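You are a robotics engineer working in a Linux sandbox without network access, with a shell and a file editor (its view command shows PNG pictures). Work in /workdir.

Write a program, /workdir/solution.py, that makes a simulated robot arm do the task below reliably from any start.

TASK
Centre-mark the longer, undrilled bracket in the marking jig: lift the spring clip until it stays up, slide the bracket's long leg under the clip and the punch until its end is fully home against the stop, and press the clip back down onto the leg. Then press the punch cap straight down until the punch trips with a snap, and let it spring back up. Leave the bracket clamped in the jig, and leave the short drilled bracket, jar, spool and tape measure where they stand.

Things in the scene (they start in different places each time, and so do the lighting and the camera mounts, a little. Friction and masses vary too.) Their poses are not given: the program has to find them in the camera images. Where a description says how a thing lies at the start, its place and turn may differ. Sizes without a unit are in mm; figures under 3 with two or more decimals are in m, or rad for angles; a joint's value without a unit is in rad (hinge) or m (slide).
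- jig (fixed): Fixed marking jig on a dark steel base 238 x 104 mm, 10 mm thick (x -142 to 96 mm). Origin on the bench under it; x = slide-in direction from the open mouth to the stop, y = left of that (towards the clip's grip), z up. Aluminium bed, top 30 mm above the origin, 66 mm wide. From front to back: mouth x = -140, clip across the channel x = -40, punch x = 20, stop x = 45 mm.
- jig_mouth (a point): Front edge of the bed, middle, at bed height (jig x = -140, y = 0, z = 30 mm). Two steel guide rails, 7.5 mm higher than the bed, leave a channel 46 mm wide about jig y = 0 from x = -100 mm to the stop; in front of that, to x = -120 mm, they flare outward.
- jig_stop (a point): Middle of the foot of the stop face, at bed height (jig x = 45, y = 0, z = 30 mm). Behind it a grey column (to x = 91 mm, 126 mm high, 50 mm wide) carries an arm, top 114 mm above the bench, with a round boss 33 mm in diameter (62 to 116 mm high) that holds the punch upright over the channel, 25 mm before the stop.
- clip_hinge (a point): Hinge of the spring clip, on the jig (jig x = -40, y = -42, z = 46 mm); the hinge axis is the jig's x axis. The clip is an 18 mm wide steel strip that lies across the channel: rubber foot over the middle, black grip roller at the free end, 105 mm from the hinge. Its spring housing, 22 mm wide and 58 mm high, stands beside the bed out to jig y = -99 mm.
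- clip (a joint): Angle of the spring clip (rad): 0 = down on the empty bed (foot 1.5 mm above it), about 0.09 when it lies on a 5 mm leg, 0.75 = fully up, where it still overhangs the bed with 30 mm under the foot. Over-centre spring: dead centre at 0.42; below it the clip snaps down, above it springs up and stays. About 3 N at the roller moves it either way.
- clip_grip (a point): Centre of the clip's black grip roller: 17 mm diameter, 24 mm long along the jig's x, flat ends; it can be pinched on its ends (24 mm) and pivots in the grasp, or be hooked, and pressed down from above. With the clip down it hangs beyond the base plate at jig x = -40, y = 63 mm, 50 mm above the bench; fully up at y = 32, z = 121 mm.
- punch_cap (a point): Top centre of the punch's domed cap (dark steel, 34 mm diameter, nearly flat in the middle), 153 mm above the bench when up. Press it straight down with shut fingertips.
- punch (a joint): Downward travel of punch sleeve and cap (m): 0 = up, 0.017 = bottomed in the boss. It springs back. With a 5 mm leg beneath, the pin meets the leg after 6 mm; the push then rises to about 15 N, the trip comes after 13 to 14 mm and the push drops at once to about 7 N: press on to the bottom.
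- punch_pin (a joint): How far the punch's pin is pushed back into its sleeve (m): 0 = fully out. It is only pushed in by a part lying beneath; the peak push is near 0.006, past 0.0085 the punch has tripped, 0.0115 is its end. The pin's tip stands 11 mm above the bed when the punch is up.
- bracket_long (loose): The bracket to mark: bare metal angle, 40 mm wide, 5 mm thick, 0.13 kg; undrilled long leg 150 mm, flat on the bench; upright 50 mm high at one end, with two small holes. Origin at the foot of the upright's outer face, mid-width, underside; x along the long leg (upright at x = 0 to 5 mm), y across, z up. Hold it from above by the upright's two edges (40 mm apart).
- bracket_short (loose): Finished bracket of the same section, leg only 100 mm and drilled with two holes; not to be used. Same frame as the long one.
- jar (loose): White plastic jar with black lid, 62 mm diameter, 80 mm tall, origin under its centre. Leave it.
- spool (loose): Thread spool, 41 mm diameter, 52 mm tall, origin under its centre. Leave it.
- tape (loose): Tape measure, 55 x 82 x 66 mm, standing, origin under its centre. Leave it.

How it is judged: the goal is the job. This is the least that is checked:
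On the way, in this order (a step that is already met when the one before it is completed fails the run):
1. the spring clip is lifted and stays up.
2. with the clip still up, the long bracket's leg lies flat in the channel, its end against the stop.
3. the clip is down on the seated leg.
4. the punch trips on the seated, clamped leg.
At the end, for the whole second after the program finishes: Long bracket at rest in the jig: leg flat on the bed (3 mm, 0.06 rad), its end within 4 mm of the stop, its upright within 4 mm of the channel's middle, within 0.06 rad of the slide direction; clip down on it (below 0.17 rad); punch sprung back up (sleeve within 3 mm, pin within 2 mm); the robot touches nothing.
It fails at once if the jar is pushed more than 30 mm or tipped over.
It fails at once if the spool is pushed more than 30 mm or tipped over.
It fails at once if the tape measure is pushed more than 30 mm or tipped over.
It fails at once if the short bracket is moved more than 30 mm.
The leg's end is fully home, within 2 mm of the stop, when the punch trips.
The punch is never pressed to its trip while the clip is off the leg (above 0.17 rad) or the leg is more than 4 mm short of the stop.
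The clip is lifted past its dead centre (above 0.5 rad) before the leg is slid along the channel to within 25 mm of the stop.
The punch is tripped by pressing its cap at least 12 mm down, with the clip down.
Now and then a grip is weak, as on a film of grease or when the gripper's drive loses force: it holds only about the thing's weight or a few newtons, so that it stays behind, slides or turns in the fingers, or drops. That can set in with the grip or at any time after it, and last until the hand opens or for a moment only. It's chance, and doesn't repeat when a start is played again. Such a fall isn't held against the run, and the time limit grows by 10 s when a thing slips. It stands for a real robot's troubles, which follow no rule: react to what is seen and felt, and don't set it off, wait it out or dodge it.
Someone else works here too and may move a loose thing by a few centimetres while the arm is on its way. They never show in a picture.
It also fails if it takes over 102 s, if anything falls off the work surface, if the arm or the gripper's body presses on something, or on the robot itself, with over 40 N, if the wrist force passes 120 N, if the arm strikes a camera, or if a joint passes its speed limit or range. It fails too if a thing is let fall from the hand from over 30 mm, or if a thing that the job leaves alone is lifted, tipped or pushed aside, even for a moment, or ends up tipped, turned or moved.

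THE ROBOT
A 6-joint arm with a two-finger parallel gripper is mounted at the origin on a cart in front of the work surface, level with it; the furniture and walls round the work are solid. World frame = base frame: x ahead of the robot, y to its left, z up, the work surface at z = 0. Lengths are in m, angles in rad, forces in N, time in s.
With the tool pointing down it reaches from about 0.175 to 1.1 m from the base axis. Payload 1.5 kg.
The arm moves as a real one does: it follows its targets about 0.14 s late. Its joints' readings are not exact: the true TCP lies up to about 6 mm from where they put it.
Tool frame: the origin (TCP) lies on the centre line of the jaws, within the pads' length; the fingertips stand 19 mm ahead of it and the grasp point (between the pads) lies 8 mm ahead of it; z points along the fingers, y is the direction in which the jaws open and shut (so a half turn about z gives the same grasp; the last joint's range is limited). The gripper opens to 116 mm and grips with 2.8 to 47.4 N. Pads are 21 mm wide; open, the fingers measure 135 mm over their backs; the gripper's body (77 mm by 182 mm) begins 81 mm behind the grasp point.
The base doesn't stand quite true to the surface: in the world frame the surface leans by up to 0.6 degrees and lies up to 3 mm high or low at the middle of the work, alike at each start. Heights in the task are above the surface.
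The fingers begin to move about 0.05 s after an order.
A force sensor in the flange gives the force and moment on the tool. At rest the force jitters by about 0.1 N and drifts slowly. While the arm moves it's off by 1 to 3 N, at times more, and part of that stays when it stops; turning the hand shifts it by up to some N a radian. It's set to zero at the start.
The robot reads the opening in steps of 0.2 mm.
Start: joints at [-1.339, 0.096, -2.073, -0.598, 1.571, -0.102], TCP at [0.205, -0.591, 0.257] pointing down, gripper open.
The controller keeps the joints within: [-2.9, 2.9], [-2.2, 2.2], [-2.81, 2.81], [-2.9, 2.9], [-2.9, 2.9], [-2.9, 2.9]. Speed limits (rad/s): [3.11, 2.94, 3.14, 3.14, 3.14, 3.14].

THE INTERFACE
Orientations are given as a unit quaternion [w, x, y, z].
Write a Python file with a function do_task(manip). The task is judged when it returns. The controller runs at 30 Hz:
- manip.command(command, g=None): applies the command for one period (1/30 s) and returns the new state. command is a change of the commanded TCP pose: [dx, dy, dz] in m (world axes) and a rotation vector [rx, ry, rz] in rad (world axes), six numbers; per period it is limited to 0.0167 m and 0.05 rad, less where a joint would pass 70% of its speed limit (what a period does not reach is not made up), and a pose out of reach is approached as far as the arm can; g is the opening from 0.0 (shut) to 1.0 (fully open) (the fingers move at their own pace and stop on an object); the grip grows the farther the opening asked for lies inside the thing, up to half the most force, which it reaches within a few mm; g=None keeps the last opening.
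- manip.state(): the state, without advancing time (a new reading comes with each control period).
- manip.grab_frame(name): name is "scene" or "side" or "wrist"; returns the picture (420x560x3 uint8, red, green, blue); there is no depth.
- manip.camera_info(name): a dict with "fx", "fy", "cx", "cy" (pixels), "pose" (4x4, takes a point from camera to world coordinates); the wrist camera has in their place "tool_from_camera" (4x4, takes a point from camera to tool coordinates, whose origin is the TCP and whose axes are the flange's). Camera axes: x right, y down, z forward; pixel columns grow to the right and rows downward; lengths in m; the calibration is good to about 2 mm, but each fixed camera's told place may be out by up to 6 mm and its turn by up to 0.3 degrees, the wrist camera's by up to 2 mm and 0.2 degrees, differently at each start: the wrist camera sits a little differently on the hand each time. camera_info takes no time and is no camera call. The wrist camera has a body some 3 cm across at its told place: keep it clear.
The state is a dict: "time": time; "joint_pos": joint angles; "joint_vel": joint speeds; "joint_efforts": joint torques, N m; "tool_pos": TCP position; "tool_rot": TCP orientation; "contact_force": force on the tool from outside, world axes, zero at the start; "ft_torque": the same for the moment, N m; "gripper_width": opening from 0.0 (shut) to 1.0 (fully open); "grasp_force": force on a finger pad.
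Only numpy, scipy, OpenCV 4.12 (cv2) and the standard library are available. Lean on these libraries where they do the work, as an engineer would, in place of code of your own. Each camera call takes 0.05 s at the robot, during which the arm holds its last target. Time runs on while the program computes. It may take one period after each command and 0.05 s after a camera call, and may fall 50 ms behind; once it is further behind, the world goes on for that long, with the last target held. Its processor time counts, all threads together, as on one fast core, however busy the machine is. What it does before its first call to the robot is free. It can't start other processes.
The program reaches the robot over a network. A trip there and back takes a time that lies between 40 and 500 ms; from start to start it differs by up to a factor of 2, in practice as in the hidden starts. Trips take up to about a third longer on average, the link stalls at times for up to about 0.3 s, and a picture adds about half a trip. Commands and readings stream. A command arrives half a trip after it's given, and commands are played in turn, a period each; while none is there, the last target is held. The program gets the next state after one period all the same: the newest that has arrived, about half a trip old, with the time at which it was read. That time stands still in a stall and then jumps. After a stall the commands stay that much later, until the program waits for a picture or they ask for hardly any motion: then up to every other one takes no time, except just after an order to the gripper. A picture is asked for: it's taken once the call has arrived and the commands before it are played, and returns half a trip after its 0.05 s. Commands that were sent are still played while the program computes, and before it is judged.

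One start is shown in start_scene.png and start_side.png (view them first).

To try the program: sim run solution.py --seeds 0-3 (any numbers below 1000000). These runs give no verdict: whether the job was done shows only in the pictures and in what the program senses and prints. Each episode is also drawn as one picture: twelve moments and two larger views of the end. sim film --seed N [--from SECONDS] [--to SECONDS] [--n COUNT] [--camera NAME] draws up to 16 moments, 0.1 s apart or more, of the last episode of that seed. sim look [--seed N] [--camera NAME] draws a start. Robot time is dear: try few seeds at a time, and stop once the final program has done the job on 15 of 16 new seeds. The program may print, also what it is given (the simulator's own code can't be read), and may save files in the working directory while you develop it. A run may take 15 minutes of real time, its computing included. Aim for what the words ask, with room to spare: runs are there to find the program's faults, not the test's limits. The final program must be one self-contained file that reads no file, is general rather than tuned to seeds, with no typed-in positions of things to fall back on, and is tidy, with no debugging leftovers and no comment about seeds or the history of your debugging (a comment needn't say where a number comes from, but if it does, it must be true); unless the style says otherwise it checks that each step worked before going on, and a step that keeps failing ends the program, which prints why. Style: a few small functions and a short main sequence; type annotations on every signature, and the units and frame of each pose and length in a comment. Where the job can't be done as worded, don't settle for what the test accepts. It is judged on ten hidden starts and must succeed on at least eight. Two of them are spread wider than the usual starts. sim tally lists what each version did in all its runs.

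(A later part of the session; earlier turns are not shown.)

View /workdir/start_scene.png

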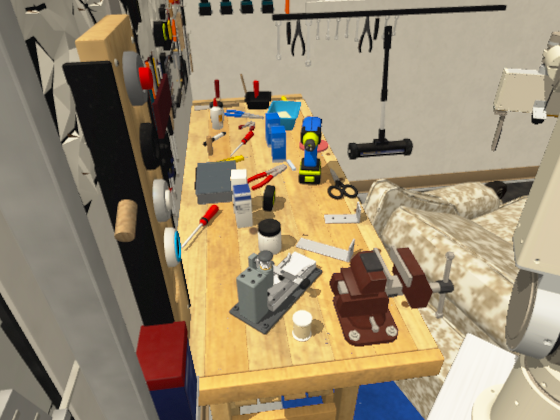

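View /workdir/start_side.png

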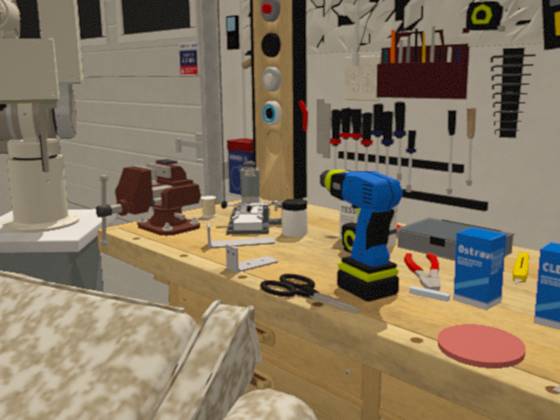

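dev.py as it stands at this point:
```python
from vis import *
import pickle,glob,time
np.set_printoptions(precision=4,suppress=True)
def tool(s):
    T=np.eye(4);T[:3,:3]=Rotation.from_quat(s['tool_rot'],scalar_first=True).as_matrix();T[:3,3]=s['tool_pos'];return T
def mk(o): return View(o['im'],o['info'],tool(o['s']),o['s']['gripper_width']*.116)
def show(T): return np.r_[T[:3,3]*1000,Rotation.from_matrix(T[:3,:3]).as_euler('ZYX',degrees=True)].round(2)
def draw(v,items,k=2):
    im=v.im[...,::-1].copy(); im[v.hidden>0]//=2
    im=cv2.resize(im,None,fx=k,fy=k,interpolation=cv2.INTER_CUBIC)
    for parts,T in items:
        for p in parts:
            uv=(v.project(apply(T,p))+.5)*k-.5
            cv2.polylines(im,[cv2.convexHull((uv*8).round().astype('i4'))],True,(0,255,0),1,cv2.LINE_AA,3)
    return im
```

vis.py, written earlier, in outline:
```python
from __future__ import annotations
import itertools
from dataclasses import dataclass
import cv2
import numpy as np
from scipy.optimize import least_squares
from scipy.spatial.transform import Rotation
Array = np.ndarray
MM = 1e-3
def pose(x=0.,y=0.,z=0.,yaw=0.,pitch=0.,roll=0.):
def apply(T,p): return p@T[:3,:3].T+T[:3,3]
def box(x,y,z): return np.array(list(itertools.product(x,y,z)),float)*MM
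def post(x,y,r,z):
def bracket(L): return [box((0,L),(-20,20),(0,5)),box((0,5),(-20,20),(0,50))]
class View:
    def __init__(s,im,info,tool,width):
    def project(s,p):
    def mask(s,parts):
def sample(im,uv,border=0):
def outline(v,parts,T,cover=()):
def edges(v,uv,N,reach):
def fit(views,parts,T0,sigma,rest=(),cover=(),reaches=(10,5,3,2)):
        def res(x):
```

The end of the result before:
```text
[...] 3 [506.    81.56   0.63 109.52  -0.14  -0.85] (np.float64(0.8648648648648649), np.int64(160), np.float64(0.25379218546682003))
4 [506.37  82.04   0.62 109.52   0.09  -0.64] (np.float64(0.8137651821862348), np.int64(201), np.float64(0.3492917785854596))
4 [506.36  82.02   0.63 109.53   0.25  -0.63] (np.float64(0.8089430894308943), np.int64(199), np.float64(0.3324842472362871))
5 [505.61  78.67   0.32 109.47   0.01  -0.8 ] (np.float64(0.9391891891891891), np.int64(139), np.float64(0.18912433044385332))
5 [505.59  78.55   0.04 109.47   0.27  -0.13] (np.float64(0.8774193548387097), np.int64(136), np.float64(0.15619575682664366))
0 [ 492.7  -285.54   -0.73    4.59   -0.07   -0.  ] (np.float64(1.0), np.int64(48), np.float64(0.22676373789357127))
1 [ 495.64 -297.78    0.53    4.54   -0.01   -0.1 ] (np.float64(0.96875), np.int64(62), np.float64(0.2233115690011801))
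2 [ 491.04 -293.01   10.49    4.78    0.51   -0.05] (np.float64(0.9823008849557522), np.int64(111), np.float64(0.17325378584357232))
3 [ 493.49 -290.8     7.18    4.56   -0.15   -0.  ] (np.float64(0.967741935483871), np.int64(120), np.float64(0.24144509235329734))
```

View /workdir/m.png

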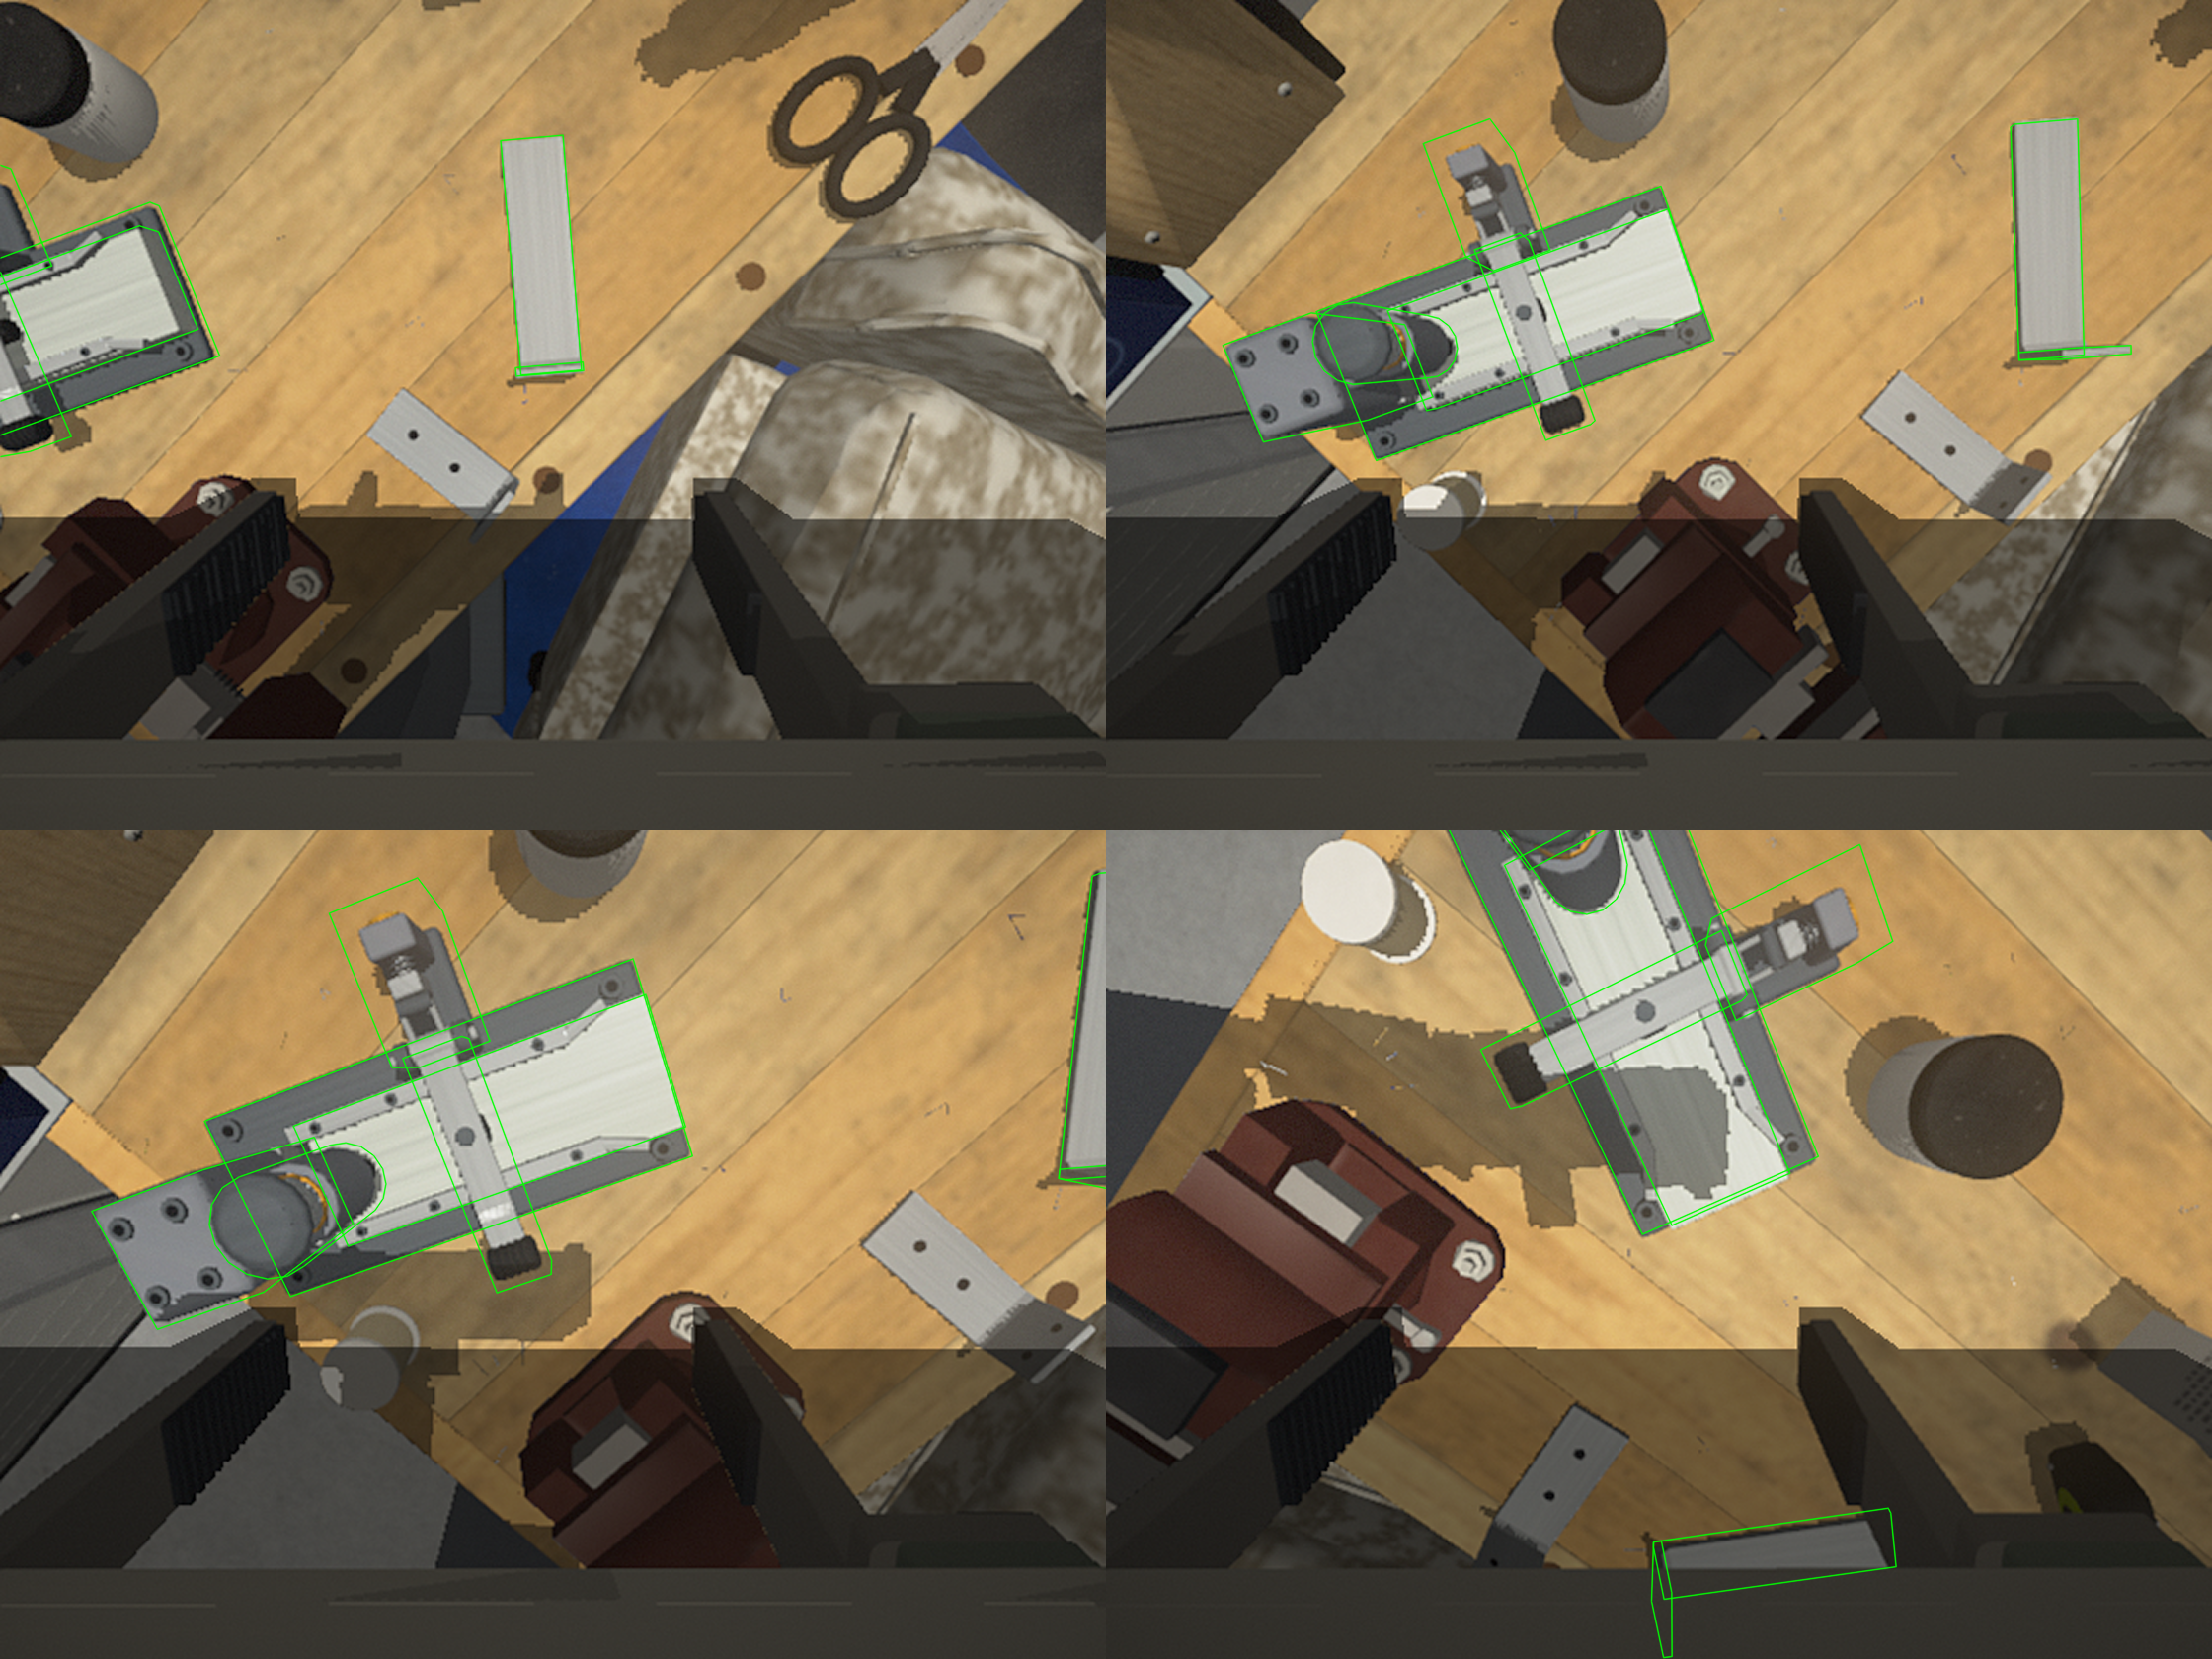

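```bash
cd /workdir; cat > t2.py <<'E'
from dev import *
o,l=pickle.load(open(glob.glob('data/p1_0*')[0],'rb'))
V=[mk(x) for x in o]
for i in range(225,275,3): s=l[i][1];print(i,s['contact_force'],s['ft_torque'])
# plane sweeps of the vice
rows=[]
for z in (0.06,0.10,0.13):
  row=[]
  for i in (0,3,5):
    X,Y=np.meshgrid(np.arange(.1,.55,.0008),np.arange(.1,-.35,-.0008)); P=np.stack([X,Y,0*X+z],-1)
    im=np.ascontiguousarray(cv2.remap(V[i].im[...,::-1].copy(),V[i].project(P).astype('f4'),None,cv2.INTER_CUBIC)); im=(255*(im/255)**.6).astype('u1')
    for k in range(0,563,125): cv2.line(im,(k,0),(k,600),(255,0,0));cv2.line(im,(0,k),(600,k),(255,0,0))
    row.append(im)
  rows.append(np.hstack(row))
cv2.imwrite('m.png',np.vstack(rows))
# edge profile
v=V[2]
print(v.im[130,250:262].T, v.im[130,283:295].T)
E
python3 t2.py
```

View /workdir/m.png

```text
225 [-0.7137  6.89    0.3279] [ 0.0609 -0.0123  0.1102]
228 [-0.9654  7.0623 -0.031 ] [ 0.0667 -0.0034  0.1034]
231 [-1.4967  8.0557 -0.4081] [ 0.0737 -0.0086  0.1222]
234 [-1.7439  7.2908 -0.4219] [ 0.0651 -0.002   0.1105]
237 [-1.6345  7.2244  0.1045] [ 0.0589 -0.004   0.1121]
240 [-2.6647  7.08   -0.3943] [0.0587 0.0073 0.1116]
243 [-2.6473  6.9201 -0.5245] [0.0558 0.0111 0.0949]
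246 [-2.9966  7.139   0.3402] [0.0713 0.0067 0.0978]
249 [-2.8858  7.3468  0.638 ] [0.0635 0.0106 0.1049]
252 [-2.9965  7.6893 -0.125 ] [0.0672 0.0066 0.1007]
255 [-3.2488  7.6783 -0.0681] [0.0634 0.0195 0.1138]
258 [-3.2791  7.1749 -0.0011] [0.0728 0.0097 0.0944]
261 [-3.179   7.679   0.3102] [0.0676 0.0156 0.0865]
264 [-3.068   7.5181  0.2452] [0.0685 0.0073 0.0919]
267 [-3.3965  7.2916  0.468 ] [0.0594 0.0091 0.0929]
270 [-3.3781  7.1859  0.1123] [0.0549 0.0225 0.0936]
273 [-3.1709  7.1829  0.3102] [0.0718 0.034  0.0863]
[[203 203 204 203 201 202 203 208 164 163 185 189]
 [161 162 161 161 159 161 162 164 138 162 186 187]
 [101 102 103 101 101 103 100  99 104 158 180 181]] [[191 187 189 189 198 196 178 190 204 203 201 200]
 [187 187 186 189 197 196 171 157 159 159 160 160]
 [181 178 179 181 188 191 158 111  97 101 102 101]]
```

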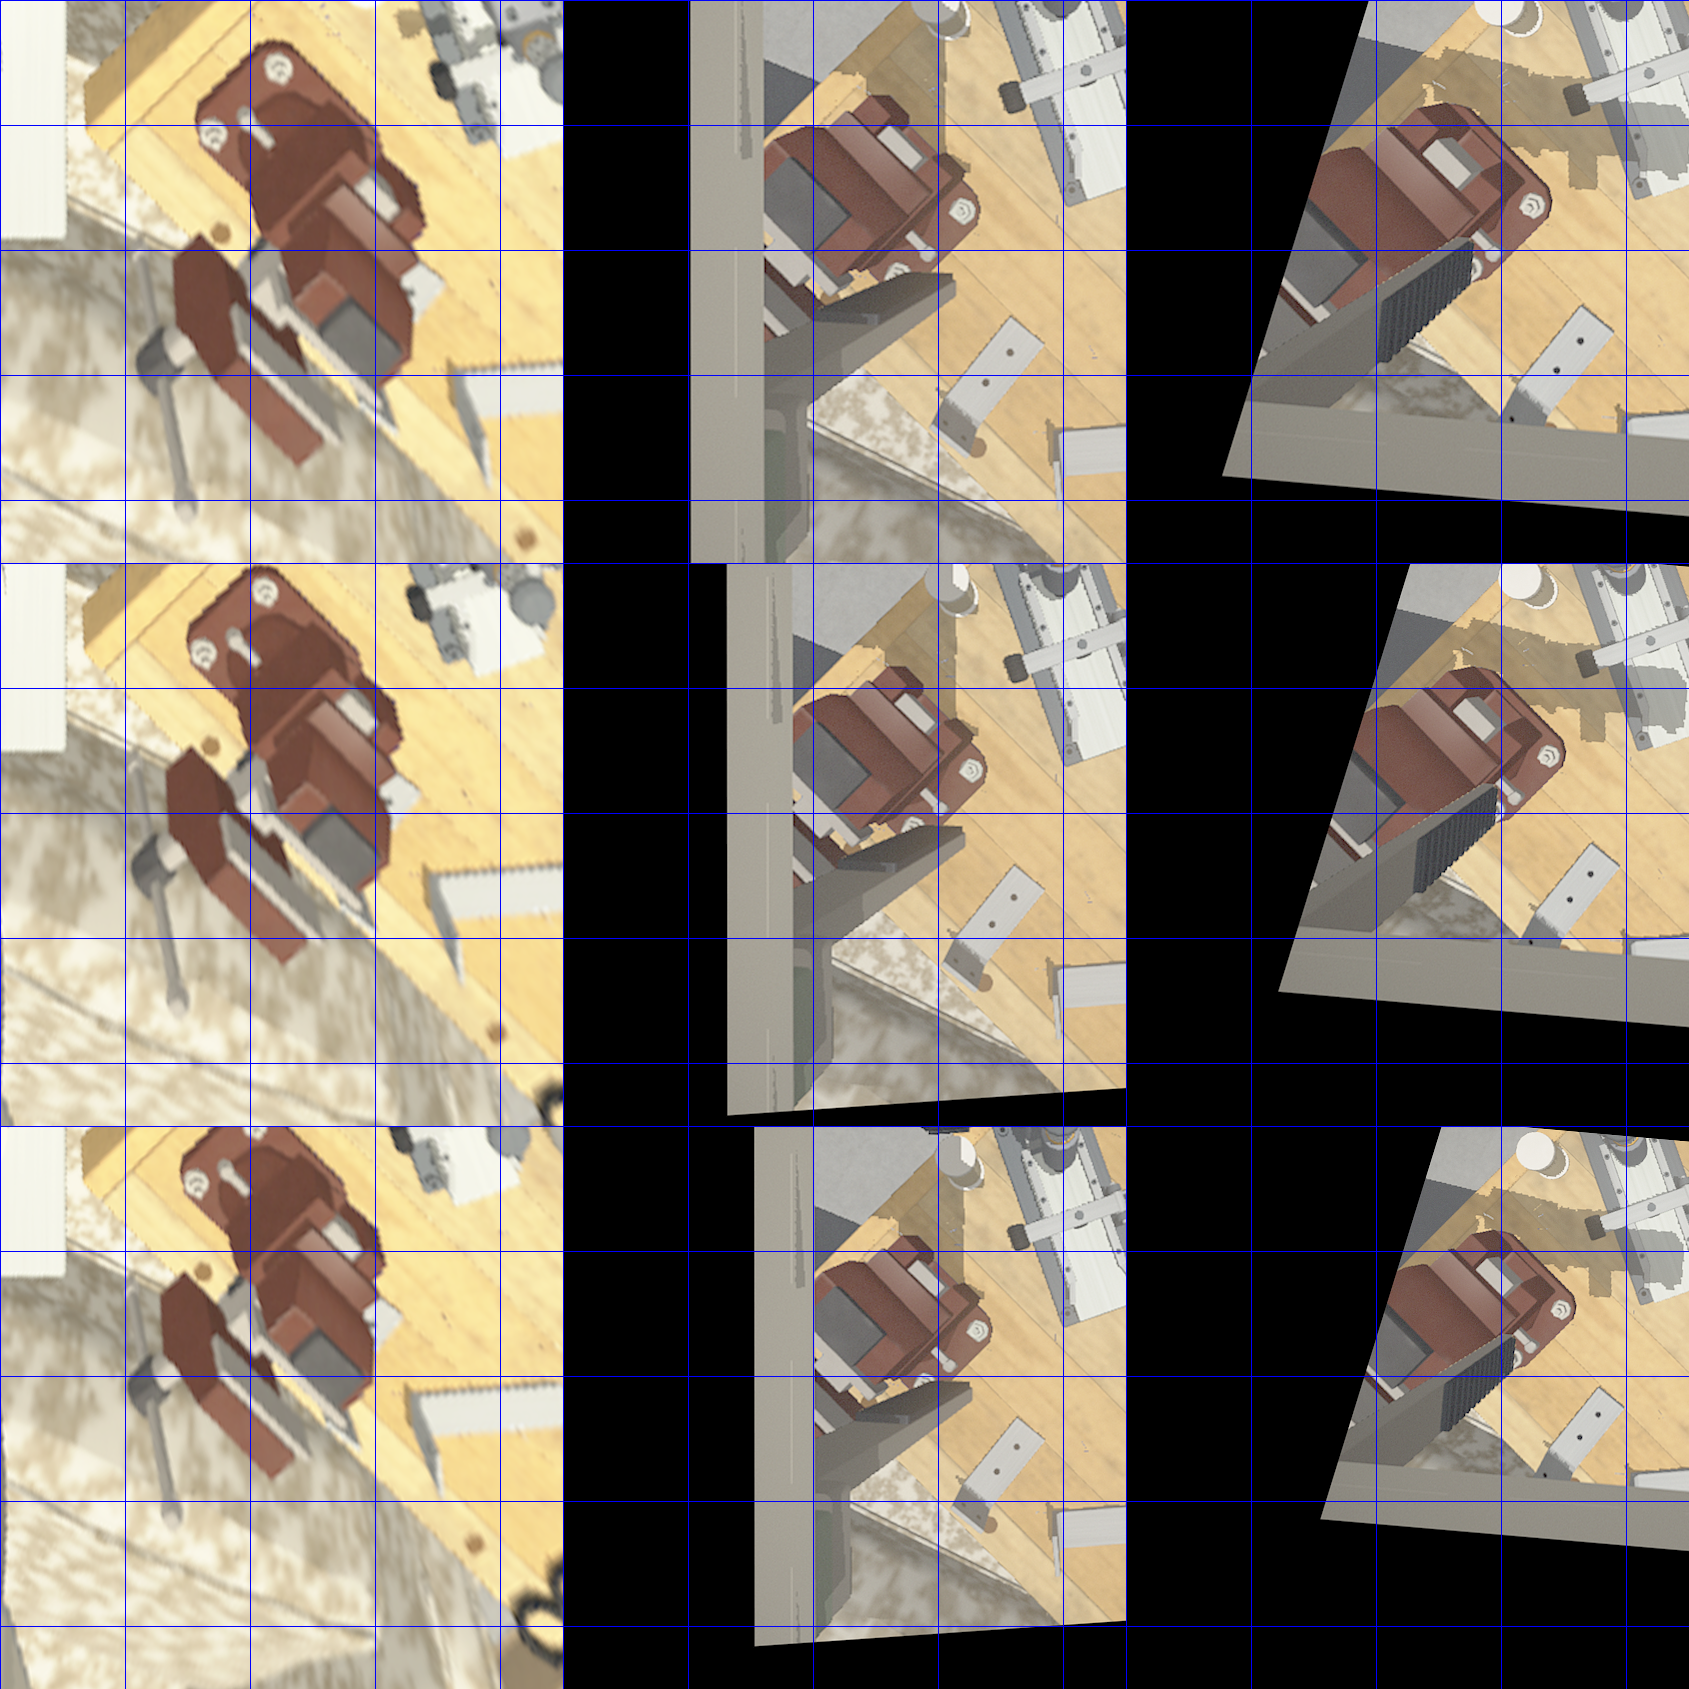

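```bash
cd /workdir; mkdir -p looks; for s in $(seq 1 60); do f=$(sim look --seed $s | awk '{print $2}'); cp $f looks/$s.png; done
cat > t3.py <<'E'
from dev import *
import vis,builtins
vis.print=lambda *a:0
o,l=pickle.load(open(glob.glob('data/p1_0*')[0],'rb'))
ref=o[0]['im']; sift=cv2.SIFT_create(); k0,d0=sift.detectAndCompute(ref,None)
Js=[];Bs=[]
class Fake: pass
for s in range(1,61):
    im=cv2.imread(f'looks/{s}.png')[...,::-1].copy(); k,d=sift.detectAndCompute(im,None)
    m=[a for a,b in cv2.BFMatcher().knnMatch(d,d0,2) if a.distance<.75*b.distance]
    p=np.float32([k[a.queryIdx].pt for a in m]);q=np.float32([k0[a.trainIdx].pt for a in m])
    sel=(q[:,1]>110)&(q[:,0]>170)&(q[:,0]<460)
    H,_=cv2.estimateAffinePartial2D(p[sel],q[sel],ransacReprojThreshold=2.5)
    v=View(cv2.warpAffine(im,H,(560,420)),o[0]['info'],np.eye(4),0)
    keep=v.camera; v.camera=pose(.5,-.1)
    reg=v.mask([box((380,700),(-420,-130),(0,))]); h=v.hidden.copy()
    v.hidden=1-reg
    sg=[.02,.02,.001,.2,.001,.001]
    C=candidates([v],(0,150),20,.004,3); v.hidden=h
    R=[fit([v],LONG,T,sg,reaches=(5,3,2)) for T in C if np.cos(show(T)[3]/57.3-.4)>0]
    B=max(R,key=lambda r:r[1])
    best=None
    m=np.clip((0.11-v.chroma)/0.04,-1,1)
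    def sc(x): return -m[v.mask([apply(pose(x[0],x[1],0,x[2]),p) for p in JIG])>0].sum()
    g=min(((x,y,a) for x in np.arange(.44,.58,.012) for y in np.arange(-.04,.14,.012) for a in np.radians(np.arange(40,125,6))),key=sc)
    J=fit([v],JIG,pose(g[0],g[1],0,g[2]),sg,JIG_REST)
    print(s,show(J[0])[[0,1,3]],round(J[1],2),show(B[0])[[0,1,3]],round(B[1],2)); Js.append(J[0]);Bs.append(B[0] if B[1]>.8 else None)
im=np.full((900,800,3),255,'u1')
def px(p): return np.c_[(p[:,0]-.1)*1200,(.25-p[:,1])*1200].astype('i4')
def rect(T,x,y,c): cv2.polylines(im,[cv2.convexHull(px(apply(T,box(x,y,(0,)))))],True,c)
for J,B in zip(Js,Bs):
    rect(J,(-142,96),(-52,52),(150,150,150)); rect(J,(-258,-182),(-91,91),(255,150,0))
    if B is not None: rect(B,(0,150),(-20,20),(0,150,0)); rect(B,(-36,41),(-91,91),(0,0,255))
cv2.polylines(im,[px(np.array([(.23,-.1),(.31,-.18),(.36,-.145),(.41,-.06),(.36,-.01),(.28,-.05)]))],True,(0,0,0),3)
cv2.imwrite('m.png',im)
E
python3 t3.py
```

View /workdir/m.png

```text
1 [510.88  77.72 109.79] 0.98 [ 492.11 -284.74    4.58] 1.0
2 [583.   -37.13  72.83] 0.8 [ 583.07 -306.76   -0.45] 0.86
3 [555.05  83.36  93.26] 0.9 [ 516.63 -265.9   -13.74] 1.0
4 [577.48  -2.03  71.62] 0.8 [ 609.92 -278.55   32.77] 0.72
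5 [548.72  97.64  98.83] 0.96 [ 529.78 -320.19    8.25] 0.98
6 [548.15   8.24  84.7 ] 0.85 [ 452.11 -281.8    26.25] 1.0
7 [549.59 -28.43  89.37] 0.95 [ 490.63 -304.54  -14.39] 0.98
8 [587.   -32.87 101.75] 0.86 [ 595.42 -337.6    18.29] 1.0
9 [555.56  81.53 101.99] 0.98 [ 536.89 -357.65   39.79] 0.98
10 [569.47  27.93  91.09] 0.19 [ 564.82 -364.81   50.5 ] 0.73
11 [567.19 -47.22  70.36] 0.82 [ 564.41 -344.6    17.82] 0.86
12 [575.64  43.94  76.17] 0.87 [ 505.18 -173.94   -8.62] 1.0
13 [580.55 -53.37  79.62] 0.97 [ 572.13 -330.56   20.4 ] 0.75
14 [542.96 106.79 105.3 ] 0.97 [ 440.23 -271.02   -4.42] 0.55
15 [575.09 -43.41  67.36] 0.15 [ 548.53 -390.73   31.25] 0.68
16 [571.87  -4.74  83.09] 0.9 [ 500.94 -290.36   17.55] 1.0
17 [588.32  46.37  83.97] 0.86 [ 561.76 -316.95   11.54] 1.0
18 [567.24 -27.02  84.9 ] 0.91 [ 557.7  -397.09   -3.97] 0.95
19 [576.54  66.26  88.32] 0.22 [ 495.76 -232.73   29.55] 1.0
20 [546.29  15.46  90.2 ] 0.94 [ 498.   -310.55  -20.26] 0.95
21 [571.34 -43.77  72.01] 0.82 [ 484.95 -329.35   -4.83] 0.95
22 [552.66  16.3   95.8 ] 0.98 [ 603.06 -367.89   54.98] 1.0
23 [554.19  61.24  73.3 ] 0.79 [ 473.63 -346.46   34.15] 0.91
24 [528.87  73.88  89.97] 0.96 [ 532.74 -321.41  -15.15] 1.0
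25 [582.44  -1.51 108.81] 0.23 [ 526.77 -291.18    2.34] 1.0
26 [603.     9.22 126.28] 0.23 [ 549.63 -393.44   48.02] 0.7
27 [596.11 -72.23  82.34] 0.9 [ 590.61 -372.03    9.96] 0.68
28 [592.27  24.84 107.7 ] 0.98 [ 486.9  -284.11   27.3 ] 0.98
29 [553.94 -15.13  80.24] 0.88 [ 466.43 -238.58   -4.31] 0.71
30 [545.08 -26.33  93.58] 0.86 [ 523.02 -369.81   29.62] 0.96
31 [572.59  72.64  87.84] 0.89 [ 533.25 -234.67   53.89] 1.0
32 [556.13  -5.41  82.15] 0.84 [ 511.73 -290.04   16.76] 1.0
33 [582.37 -39.08  78.35] 0.9 [ 512.62 -339.09   23.88] 1.0
34 [544.37  48.02  96.42] 0.95 [ 460.25 -246.95   41.2 ] 0.94
35 [514.79  64.1  108.75] 0.98 [ 499.51 -348.84   -6.41] 0.93
36 [541.61  14.54  85.2 ] 0.86 [ 521.75 -331.7    14.8 ] 1.0
37 [561.21  33.85  98.16] 0.9 [ 501.27 -339.6     0.66] 0.96
38 [528.02  71.8   96.01] 0.99 [ 557.34 -289.81   53.9 ] 0.98
39 [566.17 -24.38  81.52] 0.88 [ 574.75 -385.97  -10.19] 0.95
40 [587.93   7.45  85.12] 0.26 [ 493.05 -298.93  -12.82] 1.0
41 [594.25  17.74 125.97] 0.24 [ 485.08 -271.57  -17.42] 1.0
42 [548.76   9.46  98.73] 0.97 [ 494.28 -352.09   30.77] 0.93
43 [510.48  28.05 104.65] 0.81 [ 476.95 -321.39    3.96] 0.96
44 [531.59  92.56 110.56] 0.98 [ 487.79 -271.42    5.7 ] 1.0
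45 [553.35  86.94 102.09] 0.89 [ 515.67 -249.75   57.55] 1.0
46 [539.45  -0.82  95.36] 0.85 [ 559.3  -272.77   26.56] 0.96
47 [571.96 -51.36  91.45] 0.95 [ 577.42 -383.37  -15.2 ] 0.92
48 [564.22  58.78  98.33] 0.98 [ 457.71 -141.26   -3.55] 0.6
49 [578.33  23.91 111.74] 0.25 [ 459.48 -186.33   -5.56] 1.0
50 [579.69  32.39 109.9 ] 1.0 [ 559.51 -307.58   11.88] 1.0
51 [601.73 -36.29  77.94] 0.91 [ 538.27 -372.15   24.69] 0.98
52 [590.94 -44.62  67.97] 0.85 [ 459.95 -232.44   -8.14] 0.66
53 [591.92  43.75 109.26] 0.8 [ 589.05 -268.51   20.67] 0.96
54 [584.32  58.45  93.  ] 0.94 [ 466.23 -199.3    15.53] 0.94
55 [547.52  48.09  77.87] 0.84 [ 518.25 -345.58   -2.49] 0.98
56 [529.71  24.74  98.94] 0.97 [ 554.41 -389.65   43.63] 0.95
57 [542.35  68.12  82.54] 0.95 [ 542.98 -201.46    7.91] 0.94
58 [556.46  70.61  84.23] 0.89 [ 536.21 -367.96   35.3 ] 0.98
59 [577.5    6.67  83.34] 0.97 [ 471.45 -276.79   14.24] 1.0
60 [516.31  49.74 111.66] 1.0 [ 556.07 -345.88  -24.52] 0.94
```

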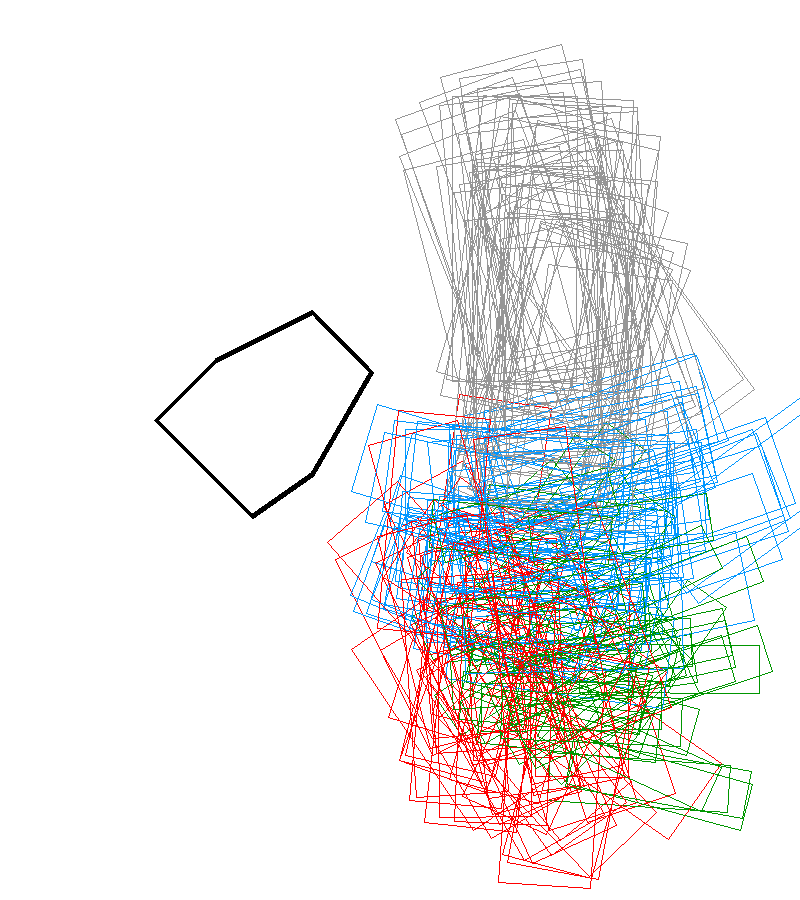

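```bash
cd /workdir; python3 -c "
from dev import *
o,l=pickle.load(open(glob.glob('data/p1_0*')[0],'rb'))
a=cv2.resize(o[0]['im'][0:300,40:260,::-1],None,fx=4,fy=4,interpolation=cv2.INTER_CUBIC)
b=cv2.resize(o[1]['im'][0:300,160:380,::-1],None,fx=4,fy=4,interpolation=cv2.INTER_CUBIC)
cv2.imwrite('m.png',np.hstack([a,b]))"
```

View /workdir/m.png

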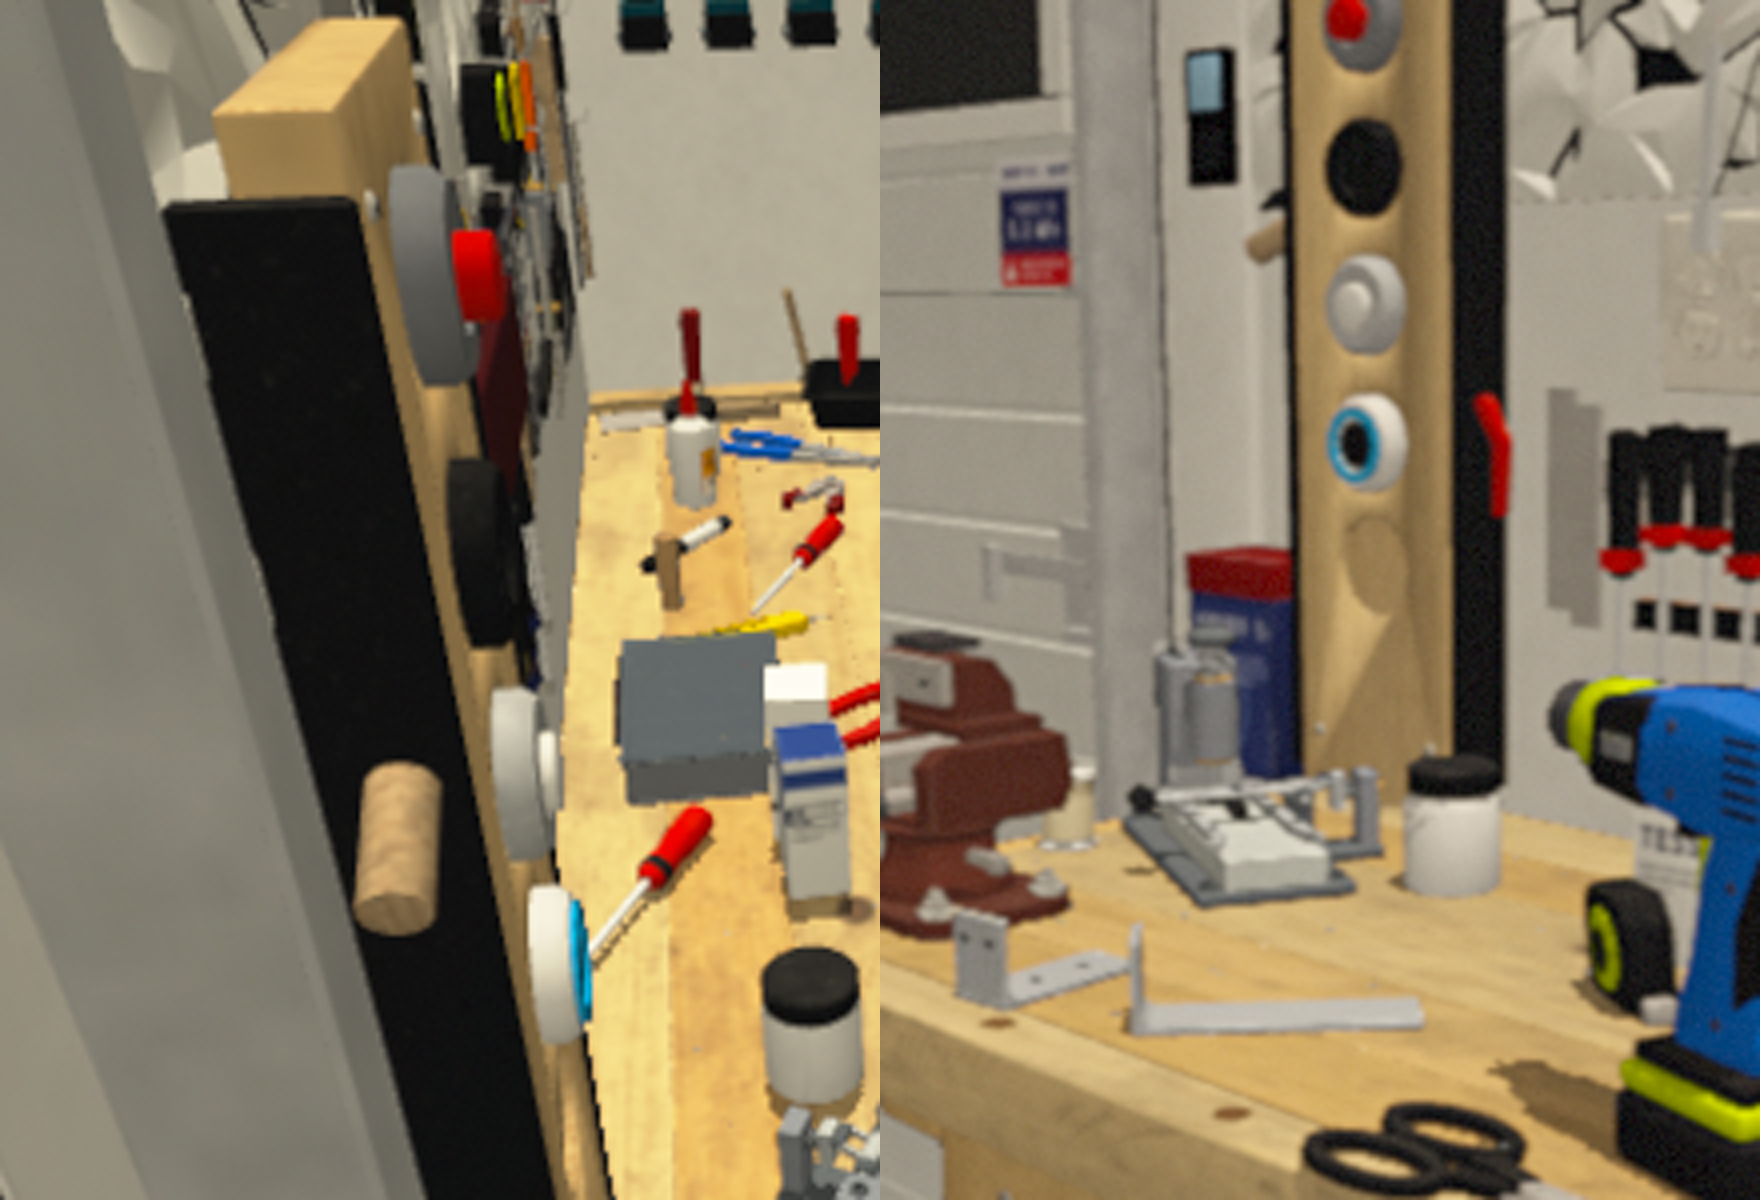

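```bash
cd /workdir; cat > t4.py <<'E'
from dev import *
o,l=pickle.load(open(glob.glob('data/p1_0*')[0],'rb'))
V=[mk(x) for x in o]
def tri(a,b):
    P=[v.K@v.inv[:3] for v in V[:2]]
    x=cv2.triangulatePoints(P[0],P[1],np.array([a[0]/4+40,a[1]/4]),np.array([(b[0]-880)/4+160,b[1]/4])).ravel();x=x[:3]/x[3];return x,V[0].project(x),V[1].project(x)
print(tri((585,960),(1352,445)));print(tri((552,775),(1350,300)));print(tri((497,275),(1343,20)));print(tri((395,910),(1255,250)))
E
python3 t4.py
```

```text
(array([0.5949, 0.2063, 0.2595]), array([185.5597, 239.1601]), array([277.7634, 111.4741]))
(array([0.5937, 0.2092, 0.3588]), array([176.4454, 191.2726]), array([276.993 ,  75.6332]))
(array([0.5928, 0.196 , 0.5455]), array([164.1292,  68.0488]), array([275.7044,   5.1709]))
(array([0.5198, 0.3313, 0.3959]), array([138.3945, 226.9617]), array([253.6655,  62.6005]))
```

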